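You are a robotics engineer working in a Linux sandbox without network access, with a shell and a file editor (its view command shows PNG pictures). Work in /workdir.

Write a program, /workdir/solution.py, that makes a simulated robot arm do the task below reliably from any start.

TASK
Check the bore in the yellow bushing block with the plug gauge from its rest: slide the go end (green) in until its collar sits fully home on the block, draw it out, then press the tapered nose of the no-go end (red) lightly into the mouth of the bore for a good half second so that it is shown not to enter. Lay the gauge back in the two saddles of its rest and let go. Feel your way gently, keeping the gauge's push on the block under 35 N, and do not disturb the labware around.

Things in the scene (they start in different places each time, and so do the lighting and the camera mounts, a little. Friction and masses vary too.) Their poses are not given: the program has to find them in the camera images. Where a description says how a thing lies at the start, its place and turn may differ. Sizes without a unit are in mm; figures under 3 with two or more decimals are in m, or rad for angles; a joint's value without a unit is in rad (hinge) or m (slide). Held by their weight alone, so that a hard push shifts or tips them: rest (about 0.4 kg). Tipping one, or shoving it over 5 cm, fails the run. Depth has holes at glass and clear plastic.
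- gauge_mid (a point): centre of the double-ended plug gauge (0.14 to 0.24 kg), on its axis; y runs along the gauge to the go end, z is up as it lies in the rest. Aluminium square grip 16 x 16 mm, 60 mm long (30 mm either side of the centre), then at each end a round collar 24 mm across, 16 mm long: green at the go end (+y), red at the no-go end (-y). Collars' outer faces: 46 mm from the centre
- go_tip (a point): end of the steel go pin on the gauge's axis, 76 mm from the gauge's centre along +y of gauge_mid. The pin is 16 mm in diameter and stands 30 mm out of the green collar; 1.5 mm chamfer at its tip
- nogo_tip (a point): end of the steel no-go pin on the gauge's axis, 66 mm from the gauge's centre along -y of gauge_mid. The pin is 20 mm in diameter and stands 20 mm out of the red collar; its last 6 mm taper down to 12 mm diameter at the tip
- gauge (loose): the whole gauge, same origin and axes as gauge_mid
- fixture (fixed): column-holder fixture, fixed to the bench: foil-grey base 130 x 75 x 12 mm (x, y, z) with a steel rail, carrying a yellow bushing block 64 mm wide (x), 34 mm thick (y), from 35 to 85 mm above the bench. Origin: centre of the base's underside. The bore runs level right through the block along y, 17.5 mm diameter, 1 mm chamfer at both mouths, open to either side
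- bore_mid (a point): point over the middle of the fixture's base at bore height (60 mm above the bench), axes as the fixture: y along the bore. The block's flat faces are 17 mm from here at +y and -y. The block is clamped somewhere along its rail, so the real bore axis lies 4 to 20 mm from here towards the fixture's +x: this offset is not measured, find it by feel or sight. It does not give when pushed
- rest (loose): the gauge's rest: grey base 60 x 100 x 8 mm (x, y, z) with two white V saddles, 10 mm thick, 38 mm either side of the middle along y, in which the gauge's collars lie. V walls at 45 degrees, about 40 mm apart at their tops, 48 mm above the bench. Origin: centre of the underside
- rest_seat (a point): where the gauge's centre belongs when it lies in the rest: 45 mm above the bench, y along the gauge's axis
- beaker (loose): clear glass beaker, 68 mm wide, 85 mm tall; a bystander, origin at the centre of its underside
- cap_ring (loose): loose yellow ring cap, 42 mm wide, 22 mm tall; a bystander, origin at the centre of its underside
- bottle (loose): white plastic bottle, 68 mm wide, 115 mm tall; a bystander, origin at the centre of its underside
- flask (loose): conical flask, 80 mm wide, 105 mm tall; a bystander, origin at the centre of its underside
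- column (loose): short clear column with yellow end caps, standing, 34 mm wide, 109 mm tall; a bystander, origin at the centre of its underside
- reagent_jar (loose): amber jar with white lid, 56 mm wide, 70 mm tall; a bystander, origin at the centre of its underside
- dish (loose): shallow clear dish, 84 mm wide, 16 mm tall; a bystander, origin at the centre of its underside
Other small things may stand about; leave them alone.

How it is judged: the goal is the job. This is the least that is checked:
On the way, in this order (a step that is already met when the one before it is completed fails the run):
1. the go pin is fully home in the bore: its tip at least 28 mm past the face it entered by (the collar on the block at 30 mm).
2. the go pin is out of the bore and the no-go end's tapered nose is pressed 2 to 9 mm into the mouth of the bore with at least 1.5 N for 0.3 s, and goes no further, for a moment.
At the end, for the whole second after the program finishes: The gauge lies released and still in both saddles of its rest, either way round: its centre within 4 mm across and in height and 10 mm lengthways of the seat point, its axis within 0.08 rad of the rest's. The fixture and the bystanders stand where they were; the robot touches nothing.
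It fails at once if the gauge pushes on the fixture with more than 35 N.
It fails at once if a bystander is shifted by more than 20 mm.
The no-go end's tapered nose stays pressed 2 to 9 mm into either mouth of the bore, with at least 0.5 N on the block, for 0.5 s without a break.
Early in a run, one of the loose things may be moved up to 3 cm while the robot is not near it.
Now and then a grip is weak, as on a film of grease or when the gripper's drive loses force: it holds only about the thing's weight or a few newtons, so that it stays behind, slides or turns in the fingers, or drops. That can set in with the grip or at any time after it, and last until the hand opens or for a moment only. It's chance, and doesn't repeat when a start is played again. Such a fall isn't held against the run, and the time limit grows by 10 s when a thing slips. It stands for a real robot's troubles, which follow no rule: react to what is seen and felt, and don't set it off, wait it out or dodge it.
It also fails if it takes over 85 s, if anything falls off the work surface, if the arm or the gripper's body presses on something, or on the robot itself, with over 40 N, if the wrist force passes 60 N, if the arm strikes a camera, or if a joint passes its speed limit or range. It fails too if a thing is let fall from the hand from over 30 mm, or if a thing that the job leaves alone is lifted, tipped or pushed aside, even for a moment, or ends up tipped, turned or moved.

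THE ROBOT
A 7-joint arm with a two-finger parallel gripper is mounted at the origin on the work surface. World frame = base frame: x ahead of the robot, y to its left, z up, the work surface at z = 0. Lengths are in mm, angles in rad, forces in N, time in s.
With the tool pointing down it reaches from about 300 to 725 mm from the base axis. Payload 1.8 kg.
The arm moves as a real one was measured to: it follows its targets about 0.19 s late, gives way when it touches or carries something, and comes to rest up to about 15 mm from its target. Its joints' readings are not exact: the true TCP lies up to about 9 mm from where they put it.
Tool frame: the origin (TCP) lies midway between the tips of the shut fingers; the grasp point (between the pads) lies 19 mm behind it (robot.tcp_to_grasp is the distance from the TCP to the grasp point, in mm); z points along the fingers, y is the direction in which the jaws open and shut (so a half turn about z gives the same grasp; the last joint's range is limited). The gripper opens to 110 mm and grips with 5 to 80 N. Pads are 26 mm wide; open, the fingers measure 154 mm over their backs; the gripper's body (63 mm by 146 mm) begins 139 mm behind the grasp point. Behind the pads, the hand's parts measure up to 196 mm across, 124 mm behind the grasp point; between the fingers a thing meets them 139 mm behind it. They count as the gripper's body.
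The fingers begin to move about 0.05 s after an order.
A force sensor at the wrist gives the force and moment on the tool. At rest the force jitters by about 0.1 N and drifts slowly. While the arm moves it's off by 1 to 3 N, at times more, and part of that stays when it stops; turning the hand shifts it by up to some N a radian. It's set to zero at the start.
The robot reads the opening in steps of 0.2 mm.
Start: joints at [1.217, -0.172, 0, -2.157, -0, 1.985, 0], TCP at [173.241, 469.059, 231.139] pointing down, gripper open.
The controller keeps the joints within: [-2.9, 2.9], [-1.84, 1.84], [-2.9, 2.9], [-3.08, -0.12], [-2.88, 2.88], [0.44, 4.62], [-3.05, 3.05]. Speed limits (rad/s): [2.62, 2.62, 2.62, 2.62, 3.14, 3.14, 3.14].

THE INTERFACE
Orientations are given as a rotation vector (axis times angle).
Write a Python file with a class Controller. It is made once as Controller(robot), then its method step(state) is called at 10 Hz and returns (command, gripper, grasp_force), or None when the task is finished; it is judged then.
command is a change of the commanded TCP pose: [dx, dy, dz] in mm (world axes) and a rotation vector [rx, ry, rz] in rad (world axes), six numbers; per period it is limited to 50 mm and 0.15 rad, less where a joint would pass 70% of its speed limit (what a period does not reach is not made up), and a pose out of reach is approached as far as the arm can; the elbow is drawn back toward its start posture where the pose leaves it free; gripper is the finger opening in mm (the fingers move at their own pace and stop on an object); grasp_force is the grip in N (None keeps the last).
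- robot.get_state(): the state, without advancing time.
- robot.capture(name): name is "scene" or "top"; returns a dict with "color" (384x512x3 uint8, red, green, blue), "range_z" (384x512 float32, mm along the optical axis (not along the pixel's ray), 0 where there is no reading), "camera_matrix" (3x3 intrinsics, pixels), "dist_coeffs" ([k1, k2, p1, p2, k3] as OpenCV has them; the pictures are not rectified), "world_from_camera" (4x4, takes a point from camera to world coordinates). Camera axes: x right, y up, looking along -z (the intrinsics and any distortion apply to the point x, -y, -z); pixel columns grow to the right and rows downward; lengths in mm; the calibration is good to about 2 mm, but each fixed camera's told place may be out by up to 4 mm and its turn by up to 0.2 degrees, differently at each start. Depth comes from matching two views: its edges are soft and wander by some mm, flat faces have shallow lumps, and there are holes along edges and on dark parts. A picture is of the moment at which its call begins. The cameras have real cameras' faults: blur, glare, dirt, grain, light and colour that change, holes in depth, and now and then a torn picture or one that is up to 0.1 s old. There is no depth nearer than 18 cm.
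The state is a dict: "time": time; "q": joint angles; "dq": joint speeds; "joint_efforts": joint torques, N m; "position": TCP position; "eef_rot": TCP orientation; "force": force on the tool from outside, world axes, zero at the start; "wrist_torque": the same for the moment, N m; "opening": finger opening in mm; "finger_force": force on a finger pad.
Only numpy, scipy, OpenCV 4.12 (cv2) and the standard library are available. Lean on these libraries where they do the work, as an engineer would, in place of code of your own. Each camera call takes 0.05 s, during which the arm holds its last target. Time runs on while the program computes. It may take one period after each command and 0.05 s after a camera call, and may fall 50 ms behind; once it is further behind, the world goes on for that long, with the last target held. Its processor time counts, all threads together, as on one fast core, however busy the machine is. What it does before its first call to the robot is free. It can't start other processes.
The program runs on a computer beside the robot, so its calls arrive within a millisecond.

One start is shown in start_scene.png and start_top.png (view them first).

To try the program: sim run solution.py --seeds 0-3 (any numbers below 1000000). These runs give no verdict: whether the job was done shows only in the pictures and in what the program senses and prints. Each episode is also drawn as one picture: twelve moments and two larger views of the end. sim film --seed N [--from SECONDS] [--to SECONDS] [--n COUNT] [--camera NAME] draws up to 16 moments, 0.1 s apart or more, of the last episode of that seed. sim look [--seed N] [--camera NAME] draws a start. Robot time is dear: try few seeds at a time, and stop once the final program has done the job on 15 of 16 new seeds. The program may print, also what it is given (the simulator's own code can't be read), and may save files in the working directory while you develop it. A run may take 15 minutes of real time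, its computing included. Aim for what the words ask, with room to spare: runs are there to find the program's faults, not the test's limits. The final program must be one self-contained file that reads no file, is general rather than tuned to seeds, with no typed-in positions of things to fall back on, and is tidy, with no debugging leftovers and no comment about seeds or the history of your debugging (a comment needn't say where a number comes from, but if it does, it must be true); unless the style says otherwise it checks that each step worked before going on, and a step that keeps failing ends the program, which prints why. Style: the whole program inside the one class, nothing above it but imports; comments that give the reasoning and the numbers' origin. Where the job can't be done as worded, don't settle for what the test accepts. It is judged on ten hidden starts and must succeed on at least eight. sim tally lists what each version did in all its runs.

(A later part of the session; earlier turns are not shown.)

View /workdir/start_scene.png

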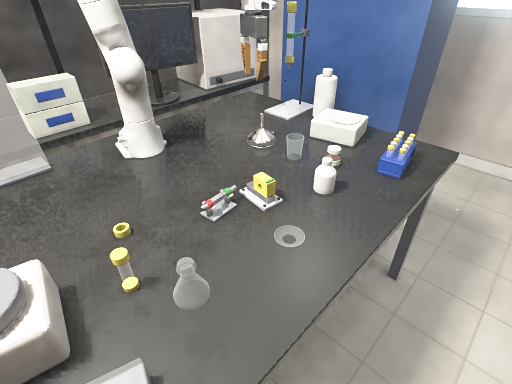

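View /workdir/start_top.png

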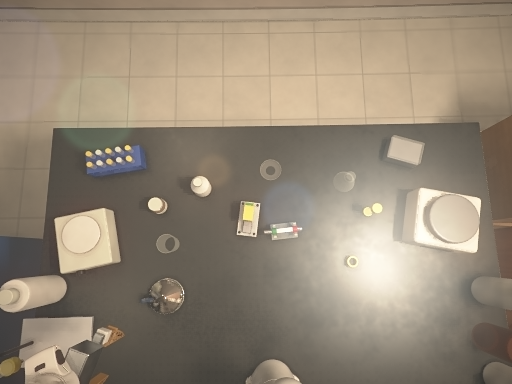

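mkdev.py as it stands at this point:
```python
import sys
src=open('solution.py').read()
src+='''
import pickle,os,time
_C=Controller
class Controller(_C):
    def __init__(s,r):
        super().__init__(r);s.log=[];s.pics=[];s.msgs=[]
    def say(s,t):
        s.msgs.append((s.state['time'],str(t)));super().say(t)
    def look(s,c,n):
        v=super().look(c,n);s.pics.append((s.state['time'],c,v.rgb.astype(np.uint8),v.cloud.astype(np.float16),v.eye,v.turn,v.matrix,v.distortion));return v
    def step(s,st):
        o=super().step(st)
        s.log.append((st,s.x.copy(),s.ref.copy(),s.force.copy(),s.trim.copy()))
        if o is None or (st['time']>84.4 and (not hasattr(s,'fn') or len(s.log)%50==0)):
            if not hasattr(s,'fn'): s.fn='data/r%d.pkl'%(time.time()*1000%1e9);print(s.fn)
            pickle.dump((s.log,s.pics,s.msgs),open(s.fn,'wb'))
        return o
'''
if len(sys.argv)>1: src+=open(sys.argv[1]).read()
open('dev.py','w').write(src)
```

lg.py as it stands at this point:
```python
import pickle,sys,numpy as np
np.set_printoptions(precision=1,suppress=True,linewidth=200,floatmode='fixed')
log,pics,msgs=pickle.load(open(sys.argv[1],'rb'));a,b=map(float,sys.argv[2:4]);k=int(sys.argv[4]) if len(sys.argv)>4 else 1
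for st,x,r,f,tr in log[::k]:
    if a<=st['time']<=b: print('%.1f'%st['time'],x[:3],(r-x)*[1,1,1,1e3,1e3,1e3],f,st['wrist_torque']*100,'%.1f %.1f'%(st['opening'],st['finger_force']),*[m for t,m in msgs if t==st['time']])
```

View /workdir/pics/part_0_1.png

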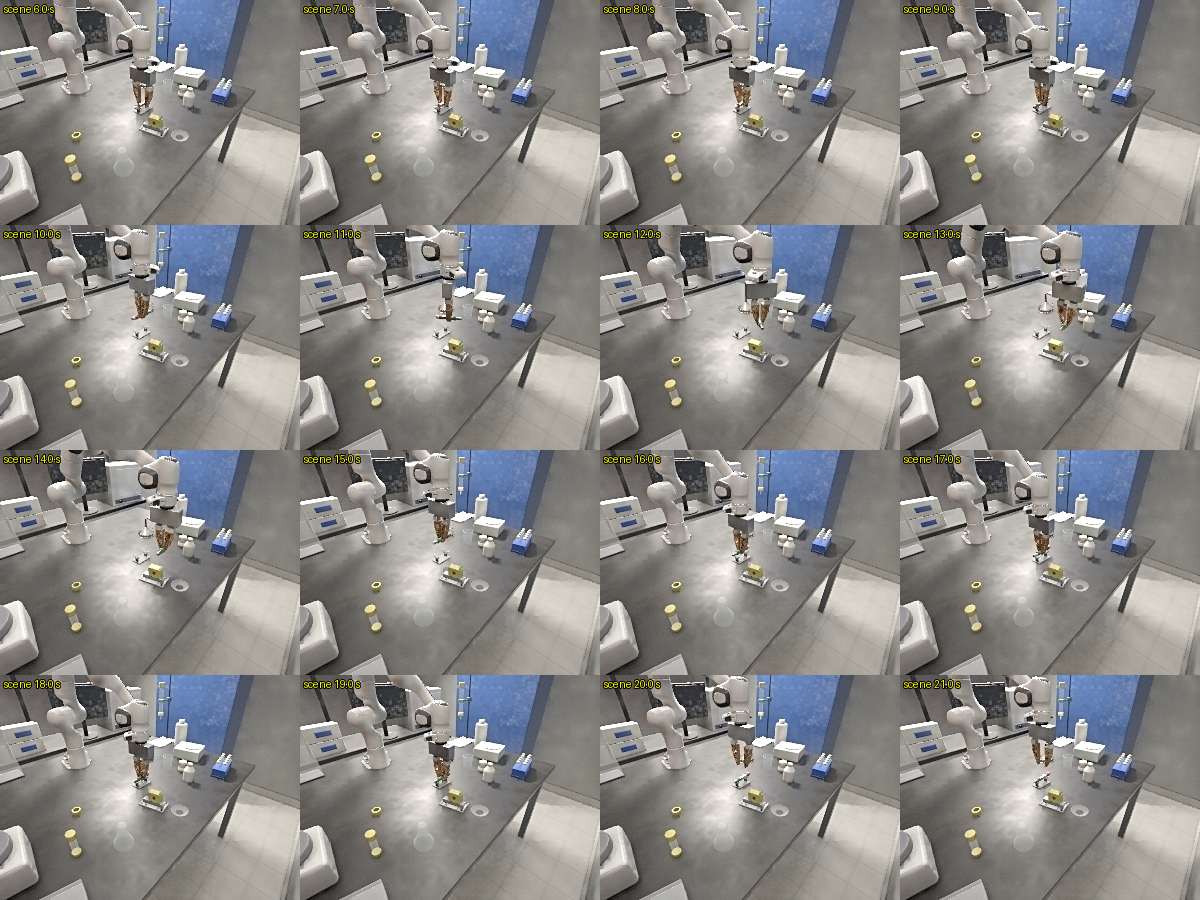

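```bash
cd /workdir; cat > short.py <<'E'
    def run(s):
        for _ in _C.run(s):
            if s.state['time']>22: return
            yield
E
python3 mkdev.py short.py; sim run dev.py --seeds 1 | tee o.txt; f=$(grep -o 'data/r.*pkl' o.txt); python3 lg.py $f 6 10.5;  python3 lg.py $f 12.5 20 2
cat > pv.py <<'E'
import pickle,sys,numpy as np,cv2
log,pics,msgs=pickle.load(open(sys.argv[1],'rb'));o=[]
for t,c,rgb,cl,eye,turn,K,D in pics[2:]:
    x=[l[1] for l in log if l[0]['time']<=t][-1][:3]-[0,0,40]
    p=(x-eye)@turn;u=(K@p/p[2])[:2]
    im=cv2.resize(cv2.getRectSubPix(rgb,(120,120),tuple(u))[...,::-1],None,fx=4,fy=4,interpolation=cv2.INTER_CUBIC) if c=='scene' and len(sys.argv)<3 else cv2.resize(rgb[50:350,110:410,::-1],(480,480),interpolation=cv2.INTER_CUBIC)
    cv2.putText(im,'%.1f'%t,(5,25),0,.8,(0,255,255),2);o.append(im)
while len(o)%4: o.append(o[0]*0)
cv2.imwrite('t.png',np.vstack([np.hstack(o[i:i+4]) for i in range(0,len(o),4)]))
E
python3 pv.py $f
```

View /workdir/t.png

```text
seed 1: ran (23.31 s, 0.31 s of it while the program computed)
  peaks (forces smoothed over 0.04 s; joint_speed as a share of its limit): {'wrist_N': 3.29, 'joint_speed': 0.26}
  printed:
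      0.0 s  block [700.252   7.197   1.802   8.801] [-6.723e+00  9.113e+00 -4.000e-03] -11.7
      8.8 s  gauge gripped [-8.4  5.2  0.1]
      8.8 s  seat [0. 0. 0.] 0.016
      8.8 s  room 1.80 18
      8.8 s  room 4.94 40
      9.4 s  the gauge has left the fingers
     15.6 s  gauge gripped [-7.2  3.6  0.4]
     15.6 s  seat [-0.3 11.6  0. ] 0.006
     17.1 s  match -0.90
     17.1 s  held -9.3 7.1
     20.6 s  laid [-2.9  0.1 -0.1]
    data/r225401157.pkl
seed 1 drawn, picture: /workdir/pics/film_30_1.png
1 run
6.0 [519.8 110.7  45.1] [-0.7 -0.6 -0.1 -3.1  0.8  0.5] [-0.3 -0.3  1.8] [-6.2  2.0 -0.8] 52.0 0.0
6.1 [519.7 110.6  44.9] [-0.6 -0.6  0.1 -3.0  0.5  0.1] [-0.2 -0.2  1.8] [-6.4  1.8 -0.6] 52.0 0.0
6.2 [519.6 110.6  44.8] [-0.5 -0.6  0.2 -2.7  0.3  0.1] [-0.1 -0.3  2.0] [-5.2  0.2 -0.3] 52.0 0.0
6.3 [519.5 110.6  44.7] [-0.4 -0.6  0.3 -2.3  0.1  0.4] [-0.1 -0.4  1.9] [-5.5 -0.5 -0.5] 50.4 0.0
6.4 [519.5 110.6  44.6] [-0.4 -0.5  0.4 -1.9 -0.1  0.4] [-0.3 -0.3  1.8] [-5.2  1.2  0.8] 48.2 0.0
6.5 [519.4 110.5  44.5] [-0.3 -0.5  0.5 -1.7 -0.3  0.0] [-0.0 -0.4  1.8] [-4.1 -0.1 -0.4] 45.7 0.0
6.6 [519.4 110.4  44.4] [-0.3 -0.4  0.6 -1.8 -0.5 -0.6] [-0.1 -0.2  1.7] [-5.1 -0.6 -0.1] 43.3 0.0
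6.7 [519.3 110.3  44.3] [-0.2 -0.3  0.7 -1.7 -0.7 -0.7] [-0.3 -0.5  2.0] [-6.4  0.4 -0.8] 41.0 0.0
6.8 [519.4 110.2  44.3] [-0.3 -0.2  0.7 -1.4 -0.6 -0.0] [-0.0 -0.2  1.6] [-5.5  0.4 -0.4] 38.6 0.0
6.9 [519.4 110.3  44.5] [-0.3 -0.2  0.5 -1.1 -0.4  0.5] [-0.2 -0.3  1.7] [-6.1  0.0 -0.7] 36.1 0.0
7.0 [519.5 110.5  44.7] [-0.4 -0.4  0.3 -1.2 -0.0  0.3] [-0.1 -0.4  1.8] [-4.9  0.1 -0.5] 33.7 0.0
7.1 [519.5 110.6  44.8] [-0.4 -0.6  0.2 -1.8  0.1 -0.3] [-0.0 -0.0  1.9] [-4.4  0.3 -0.5] 31.4 0.0
7.2 [519.5 110.6  44.8] [-1.9 -0.4  0.1 -2.0  0.0 -0.8] [ 1.5 -0.1  1.5] [  5.5 -46.1   0.7] 29.0 0.6
7.3 [519.5 110.3  44.8] [-5.0  0.0  0.0 -1.7  0.0 -0.9] [-0.2 -0.5  1.9] [-5.6  2.6 -0.9] 30.8 0.0
7.4 [518.9 110.0  44.7] [-5.8  0.5  0.1 -0.2 -0.4  0.3] [ 0.0 -0.8  1.9] [-5.6 -3.1 -0.7] 31.9 0.0
7.5 [517.4 110.0  44.8] [-4.3  0.5  0.1  1.0 -0.1  1.1] [ 1.0 -0.9  1.3] [-13.3 -39.2  -0.5] 31.9 0.7
7.6 [515.9 110.4  44.9] [-2.9  0.1 -0.1  0.5  0.8  1.0] [ 0.9 -0.6  0.7] [-11.5 -35.3  -0.6] 31.9 0.6
7.7 [514.6 110.7  44.8] [-1.5 -0.2  0.0 -0.7 -0.5  0.7] [ 1.0 -0.5  1.1] [-11.2 -29.9  -0.6] 32.1 0.5
7.8 [514.0 110.7  44.8] [-0.9 -0.2  0.1 -1.6 -1.2  1.0] [ 1.1 -0.2  1.4] [ -3.8 -35.2  -0.5] 32.1 0.6
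7.9 [513.5 110.6  44.9] [-0.4 -0.1 -0.1 -2.0 -1.0  0.9] [ 1.1 -0.4  1.2] [ -1.0 -34.7  -1.7] 32.1 0.5
8.0 [513.5 110.6  45.2] [-0.5 -0.1 -0.3 -1.3  0.7 -0.5] [ 0.5 -0.2  1.7] [ -2.9 -18.0  -0.5] 29.4 0.4
8.1 [513.7 110.5  45.3] [-0.7 -0.1 -0.4 -0.1  1.8 -0.9] [ 0.3 -0.4  1.6] [ -3.9 -11.9  -0.7] 25.6 0.3
8.2 [513.7 110.6  45.3] [-0.7 -0.1 -0.4 -0.2  1.9 -0.7] [-0.3 -0.2  1.4] [-4.4  2.7 -0.5] 21.6 0.1
8.3 [513.6 110.7  45.2] [-0.6 -0.2 -0.4 -0.9  1.6 -0.4] [-0.3 -0.2  1.8] [-5.8 -2.0 -0.5] 18.7 0.2
8.4 [513.6 110.6  45.2] [-0.6 -0.1 -0.3 -1.5  1.4  0.1] [-0.3 -0.5  2.2] [-6.0 17.7  0.9] 16.3 0.7
8.5 [513.6 110.7  45.1] [-0.5 -0.2 -0.3 -2.0  1.1  0.2] [ 0.5 -0.5  2.2] [ -8.1 -15.7   5.4] 14.0 23.7
8.6 [513.5 110.7  45.1] [-0.5 -0.2 -0.3 -1.8  1.1 -0.0] [ 0.4 -0.3  2.5] [ -6.0 -15.7  -2.8] 13.4 59.9
8.7 [513.5 110.7  45.1] [-0.5 -0.2 -0.2 -0.9  1.3 -0.3] [ 0.2 -0.5  2.4] [ -8.2 -11.2  -0.4] 14.0 17.1
8.8 [513.5 110.7  45.1] [-0.5 -0.2  3.2 -0.1  1.4 -0.5] [ 0.4 -0.4  2.6] [-13.5 -13.1  -0.5] 14.5 13.8 gauge gripped [-8.4  5.2  0.1] seat [0. 0. 0.] 0.016 room 1.80 18 room 4.94 40
8.9 [513.5 110.7  45.0] [-0.5 -0.2 13.0 -0.5  1.3 -0.3] [ 0.2 -0.4  2.7] [ -7.3 -13.4   2.7] 14.5 13.8
9.0 [513.5 110.7  45.4] [-0.5 -0.2 27.2 -0.9  1.4 -0.2] [ 0.7 -0.3 -0.2] [ -2.3 -31.4   1.7] 14.5 13.8
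9.1 [513.4 110.5  47.9] [-0.4 -0.0 41.7  0.0  0.9 -0.6] [ 0.7 -0.7 -0.5] [ -3.2 -31.0   2.2] 14.5 13.8
9.2 [513.3 110.5  55.3] [-0.3 -0.0 50.8  1.4 -1.4 -0.5] [ 1.0 -0.4  0.3] [ -7.5 -25.2   0.2] 14.5 13.8
9.3 [513.5 110.9  68.5] [-0.5 -0.5 51.2  1.4 -3.8 -0.7] [ 0.8 -0.2 -0.6] [ -7.2 -11.3  -0.0] 13.2 13.7
9.4 [513.9 111.6  86.2] [-0.9 -1.1 33.5  0.0 -4.1 -0.7] [-0.4  0.5  0.2] [-5.4  0.8 -1.8] 2.2 0.0 the gauge has left the fingers
9.5 [514.5 112.1 105.4] [-1.5 -1.6 16.9 -2.3 -0.8 -0.8] [-0.2 -0.3  2.1] [-3.9 -3.0 -0.7] 0.4 0.0
9.6 [514.1 112.1 119.8] [-1.0 -1.6  7.6 -5.6  5.7 -0.6] [-0.9  0.0  3.1] [-4.6  1.5 -0.3] 9.6 0.0
9.7 [512.8 111.3 127.0] [ 1.1 -0.9  2.9 -6.0  7.2  1.9] [ 0.0 -0.2  3.2] [-7.7  2.6 -0.9] 42.4 0.0
9.8 [511.4 110.6 129.3] [ 5.5 -0.4  0.6 -4.5  4.9 10.0] [-0.2 -0.8  2.7] [-8.0  5.7 -0.9] 50.8 0.0
9.9 [511.0 110.4 129.7] [ 8.0 -0.4  0.2 -3.0  2.2 14.8] [-0.4 -0.4  1.7] [-6.6  4.4 -1.5] 52.0 0.0
10.0 [512.3 110.5 129.8] [ 6.8 -0.5  0.1 -2.5  1.4 14.0] [-0.2 -0.2  1.8] [-4.5  3.6 -0.8] 52.0 0.0
10.1 [514.7 110.4 129.6] [ 4.4 -0.3  0.3 -2.1  1.3 10.5] [ 0.1 -0.3  2.2] [-6.1  0.6  0.1] 52.0 0.0
10.2 [516.8 110.3 129.2] [ 2.3 -0.2  0.7 -1.5  0.9 10.2] [ 0.3 -0.5  2.3] [-7.1 -1.6 -1.1] 52.0 0.0
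10.3 [518.2 110.4 129.0] [ 0.9 -0.4  0.9 -1.0  0.1  7.6] [ 0.5 -0.6  1.7] [-5.9 -0.9 -0.0] 52.0 0.0
10.4 [518.9 110.5 128.9] [ 0.2 -0.5  1.0 -0.8 -0.4  4.2] [ 0.1 -0.4  1.7] [-4.5 -1.8 -0.3] 52.0 0.0
12.7 [507.6 108.9  45.4] [-0.1  0.7 -0.4  2.4 -0.6 -3.1] [-0.6  0.1  0.3] [-4.2  0.9 -0.2] 52.0 0.0
12.9 [507.5 109.4  45.4] [ 0.0  0.2 -0.4  2.2 -0.6 -3.9] [-0.6  0.2  0.2] [-3.4 -0.4  0.5] 50.4 0.0
13.1 [507.6 108.9  45.4] [-0.1  0.7 -0.4  2.2 -0.7 -2.9] [-0.6  0.0  0.1] [-3.4  0.8 -0.5] 45.7 0.0
13.3 [507.6 108.8  45.4] [-0.1  0.8 -0.4  2.0 -0.7 -2.5] [-0.3  0.2  0.1] [-4.4 -0.2 -1.5] 41.0 0.0
13.5 [507.5 109.4  45.4] [ 0.0  0.2 -0.4  1.8 -0.7 -2.2] [-0.3 -0.0  0.1] [-3.7  1.1 -0.6] 36.1 0.0
13.7 [507.5 109.4  45.4] [-0.0  0.2 -0.4  1.6 -0.7 -2.0] [-0.2  0.1  0.2] [-4.1  0.6 -1.4] 31.4 0.0
13.9 [507.8 108.9  45.5] [-1.6  0.5 -0.4  1.3  0.0 -1.0] [ 0.8  0.2 -1.0] [ -2.9 -33.0   0.4] 26.5 0.6
14.1 [507.5 109.2  45.0] [-4.9 -0.2  0.4  1.0  0.7 -1.4] [-0.1 -0.1  0.0] [-3.8 -2.7 -0.2] 29.4 0.0
14.3 [505.7 109.2  44.9] [-3.1 -0.3  0.6  0.3  3.1 -0.3] [ 0.4 -0.2 -0.1] [  0.6 -31.7   0.3] 29.7 0.6
14.5 [505.0 109.1  45.0] [-2.4 -0.2  0.5  0.2  2.8 -0.4] [ 0.6  0.6 -0.9] [  1.3 -35.2  -0.0] 29.7 0.5
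14.7 [503.3 108.9  45.1] [-0.7  0.0  0.4  0.3  1.7 -0.6] [ 0.8  0.2 -0.7] [ -0.5 -31.1   0.2] 29.7 0.5
14.9 [502.9 108.8  45.3] [-0.3  0.1  0.2  0.2  1.7 -0.5] [-0.4 -0.0 -0.2] [-8.7 -1.9  0.4] 27.0 0.2
15.1 [503.1 108.7  45.4] [-0.5  0.3  0.1  0.1  2.0 -0.1] [-0.1  0.1 -0.2] [-5.9 -5.6  0.7] 20.3 0.2
15.3 [503.1 108.7  45.4] [-0.5  0.3  0.1  0.1  1.9 -0.1] [-0.4 -0.1 -0.3] [-10.8  -4.5   1.0] 15.4 5.9
15.5 [503.1 108.7  45.4] [-0.5  0.2  0.1  0.0  1.9 -0.1] [ 0.4 -0.2 -0.5] [-12.1 -22.2   3.6] 11.6 60.0
15.7 [503.1 108.7  45.4] [-0.5  0.2 13.3 -0.0  1.9 -0.1] [ 0.4 -0.2 -0.6] [-13.5 -23.1   2.3] 11.6 60.0
15.9 [501.6 108.6  47.6] [ 0.9  0.3 42.6  0.7 -2.4 -0.1] [-0.9 -0.1 -3.1] [-4.9  0.2 -0.5] 11.6 60.0
16.1 [500.4 109.0  66.7] [  2.3  -0.0  53.3   1.5 -10.5   2.0] [-1.1 -1.3 -4.6] [-5.1 -0.3 -0.4] 11.6 60.0
16.3 [503.1 110.0 102.5] [ 9.6 -0.9 27.4 -1.3 -4.6 10.2] [ 0.1  0.8 -1.4] [-4.2 -2.4 -0.4] 11.6 60.0
16.5 [507.0 110.1 127.7] [ 7.7 -1.0  2.2 -3.8  2.6 12.9] [-0.7  0.2 -1.0] [-5.9  3.3 -0.6] 11.6 60.0
16.7 [511.1 109.8 129.5] [ 3.6 -0.7  0.4 -3.2  0.5 11.0] [-0.6 -0.2 -1.7] [-6.4 -2.1 -1.1] 11.6 60.0
16.9 [512.1 109.9 125.4] [ 2.7 -0.8  4.5 -1.5 -5.8  7.2] [-0.2  0.1 -2.6] [-5.4 -1.8 -0.6] 11.6 60.0
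17.1 [513.5 110.1 125.7] [ 1.2 -0.5  0.8 -1.7 -4.9  4.7] [-0.6 -0.0 -2.1] [-5.1 -2.5 -0.3] 11.6 60.0 match -0.90 held -9.3 7.1
17.4 [514.2 110.0 127.4] [  0.5   2.5 -24.6  -2.3  -2.2   3.8] [-0.4 -0.3 -1.8] [-6.2 -5.1 -1.7] 11.6 60.0
17.6 [513.3 111.4 116.2] [  1.3   5.0 -44.2  -2.0  -2.6   1.3] [-1.5  0.1 -0.7] [-6.6 -2.7 -0.4] 11.6 60.0
17.8 [512.1 114.5  86.5] [  2.5   3.9 -30.8  -1.3  -4.1   1.1] [-0.4  0.0 -2.6] [-3.6 -2.3 -0.6] 11.6 60.0
18.0 [510.6 116.7  57.3] [  4.0   1.7  -1.9   0.3 -10.9   1.2] [-1.0  0.2 -3.7] [-3.7  1.7 -0.1] 11.6 60.0
18.2 [510.7 117.0  50.5] [  3.9   1.4   4.9   0.8 -13.2   0.7] [-0.9  0.2 -1.9] [-6.4 19.7 -3.7] 11.6 60.0
18.4 [514.2 117.8  54.7] [ 0.4  0.6  0.7 -1.5 -3.1  0.8] [ 0.2 -0.3 -1.9] [-4.3 -5.8  0.4] 11.6 60.0
18.6 [515.2 118.1  56.6] [-0.6  0.4 -1.2 -2.3  0.5  1.1] [-0.2  0.2 -2.1] [-4.5 -5.9 -0.9] 11.6 60.0
18.8 [515.1 118.2  56.6] [-0.5  0.3 -1.2 -2.3  0.4  1.2] [-0.4 -0.0 -2.1] [-6.0  0.9 -0.2] 11.6 60.0
19.0 [514.9 118.3  56.2] [-0.3  0.2 -0.8 -2.2 -0.3  1.1] [-0.4 -0.1 -2.0] [-4.3 -1.1  0.1] 11.6 60.0
19.2 [514.8 118.3  56.1] [-0.2  0.1 -4.6 -2.2 -0.5  1.1] [0.0 0.1 0.1] [-5.5  0.1 -1.0] 11.6 60.0
19.4 [514.6 118.2  54.1] [-0.2  0.2 -5.4 -1.6 -1.4  1.3] [-0.9 -0.2  2.0] [-9.2 37.6 -1.7] 11.6 60.0
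19.6 [512.4 118.1  51.5] [ 1.8  0.3 -4.7 -0.4 -6.4  0.9] [-1.1  0.2  1.5] [-5.9 25.8 -2.0] 11.6 60.0
19.8 [511.5 118.1  50.0] [ 2.1  0.4 -4.6  0.1 -7.4  0.3] [-0.9 -0.2  2.1] [-8.6 39.9 -1.4] 11.6 60.0
```

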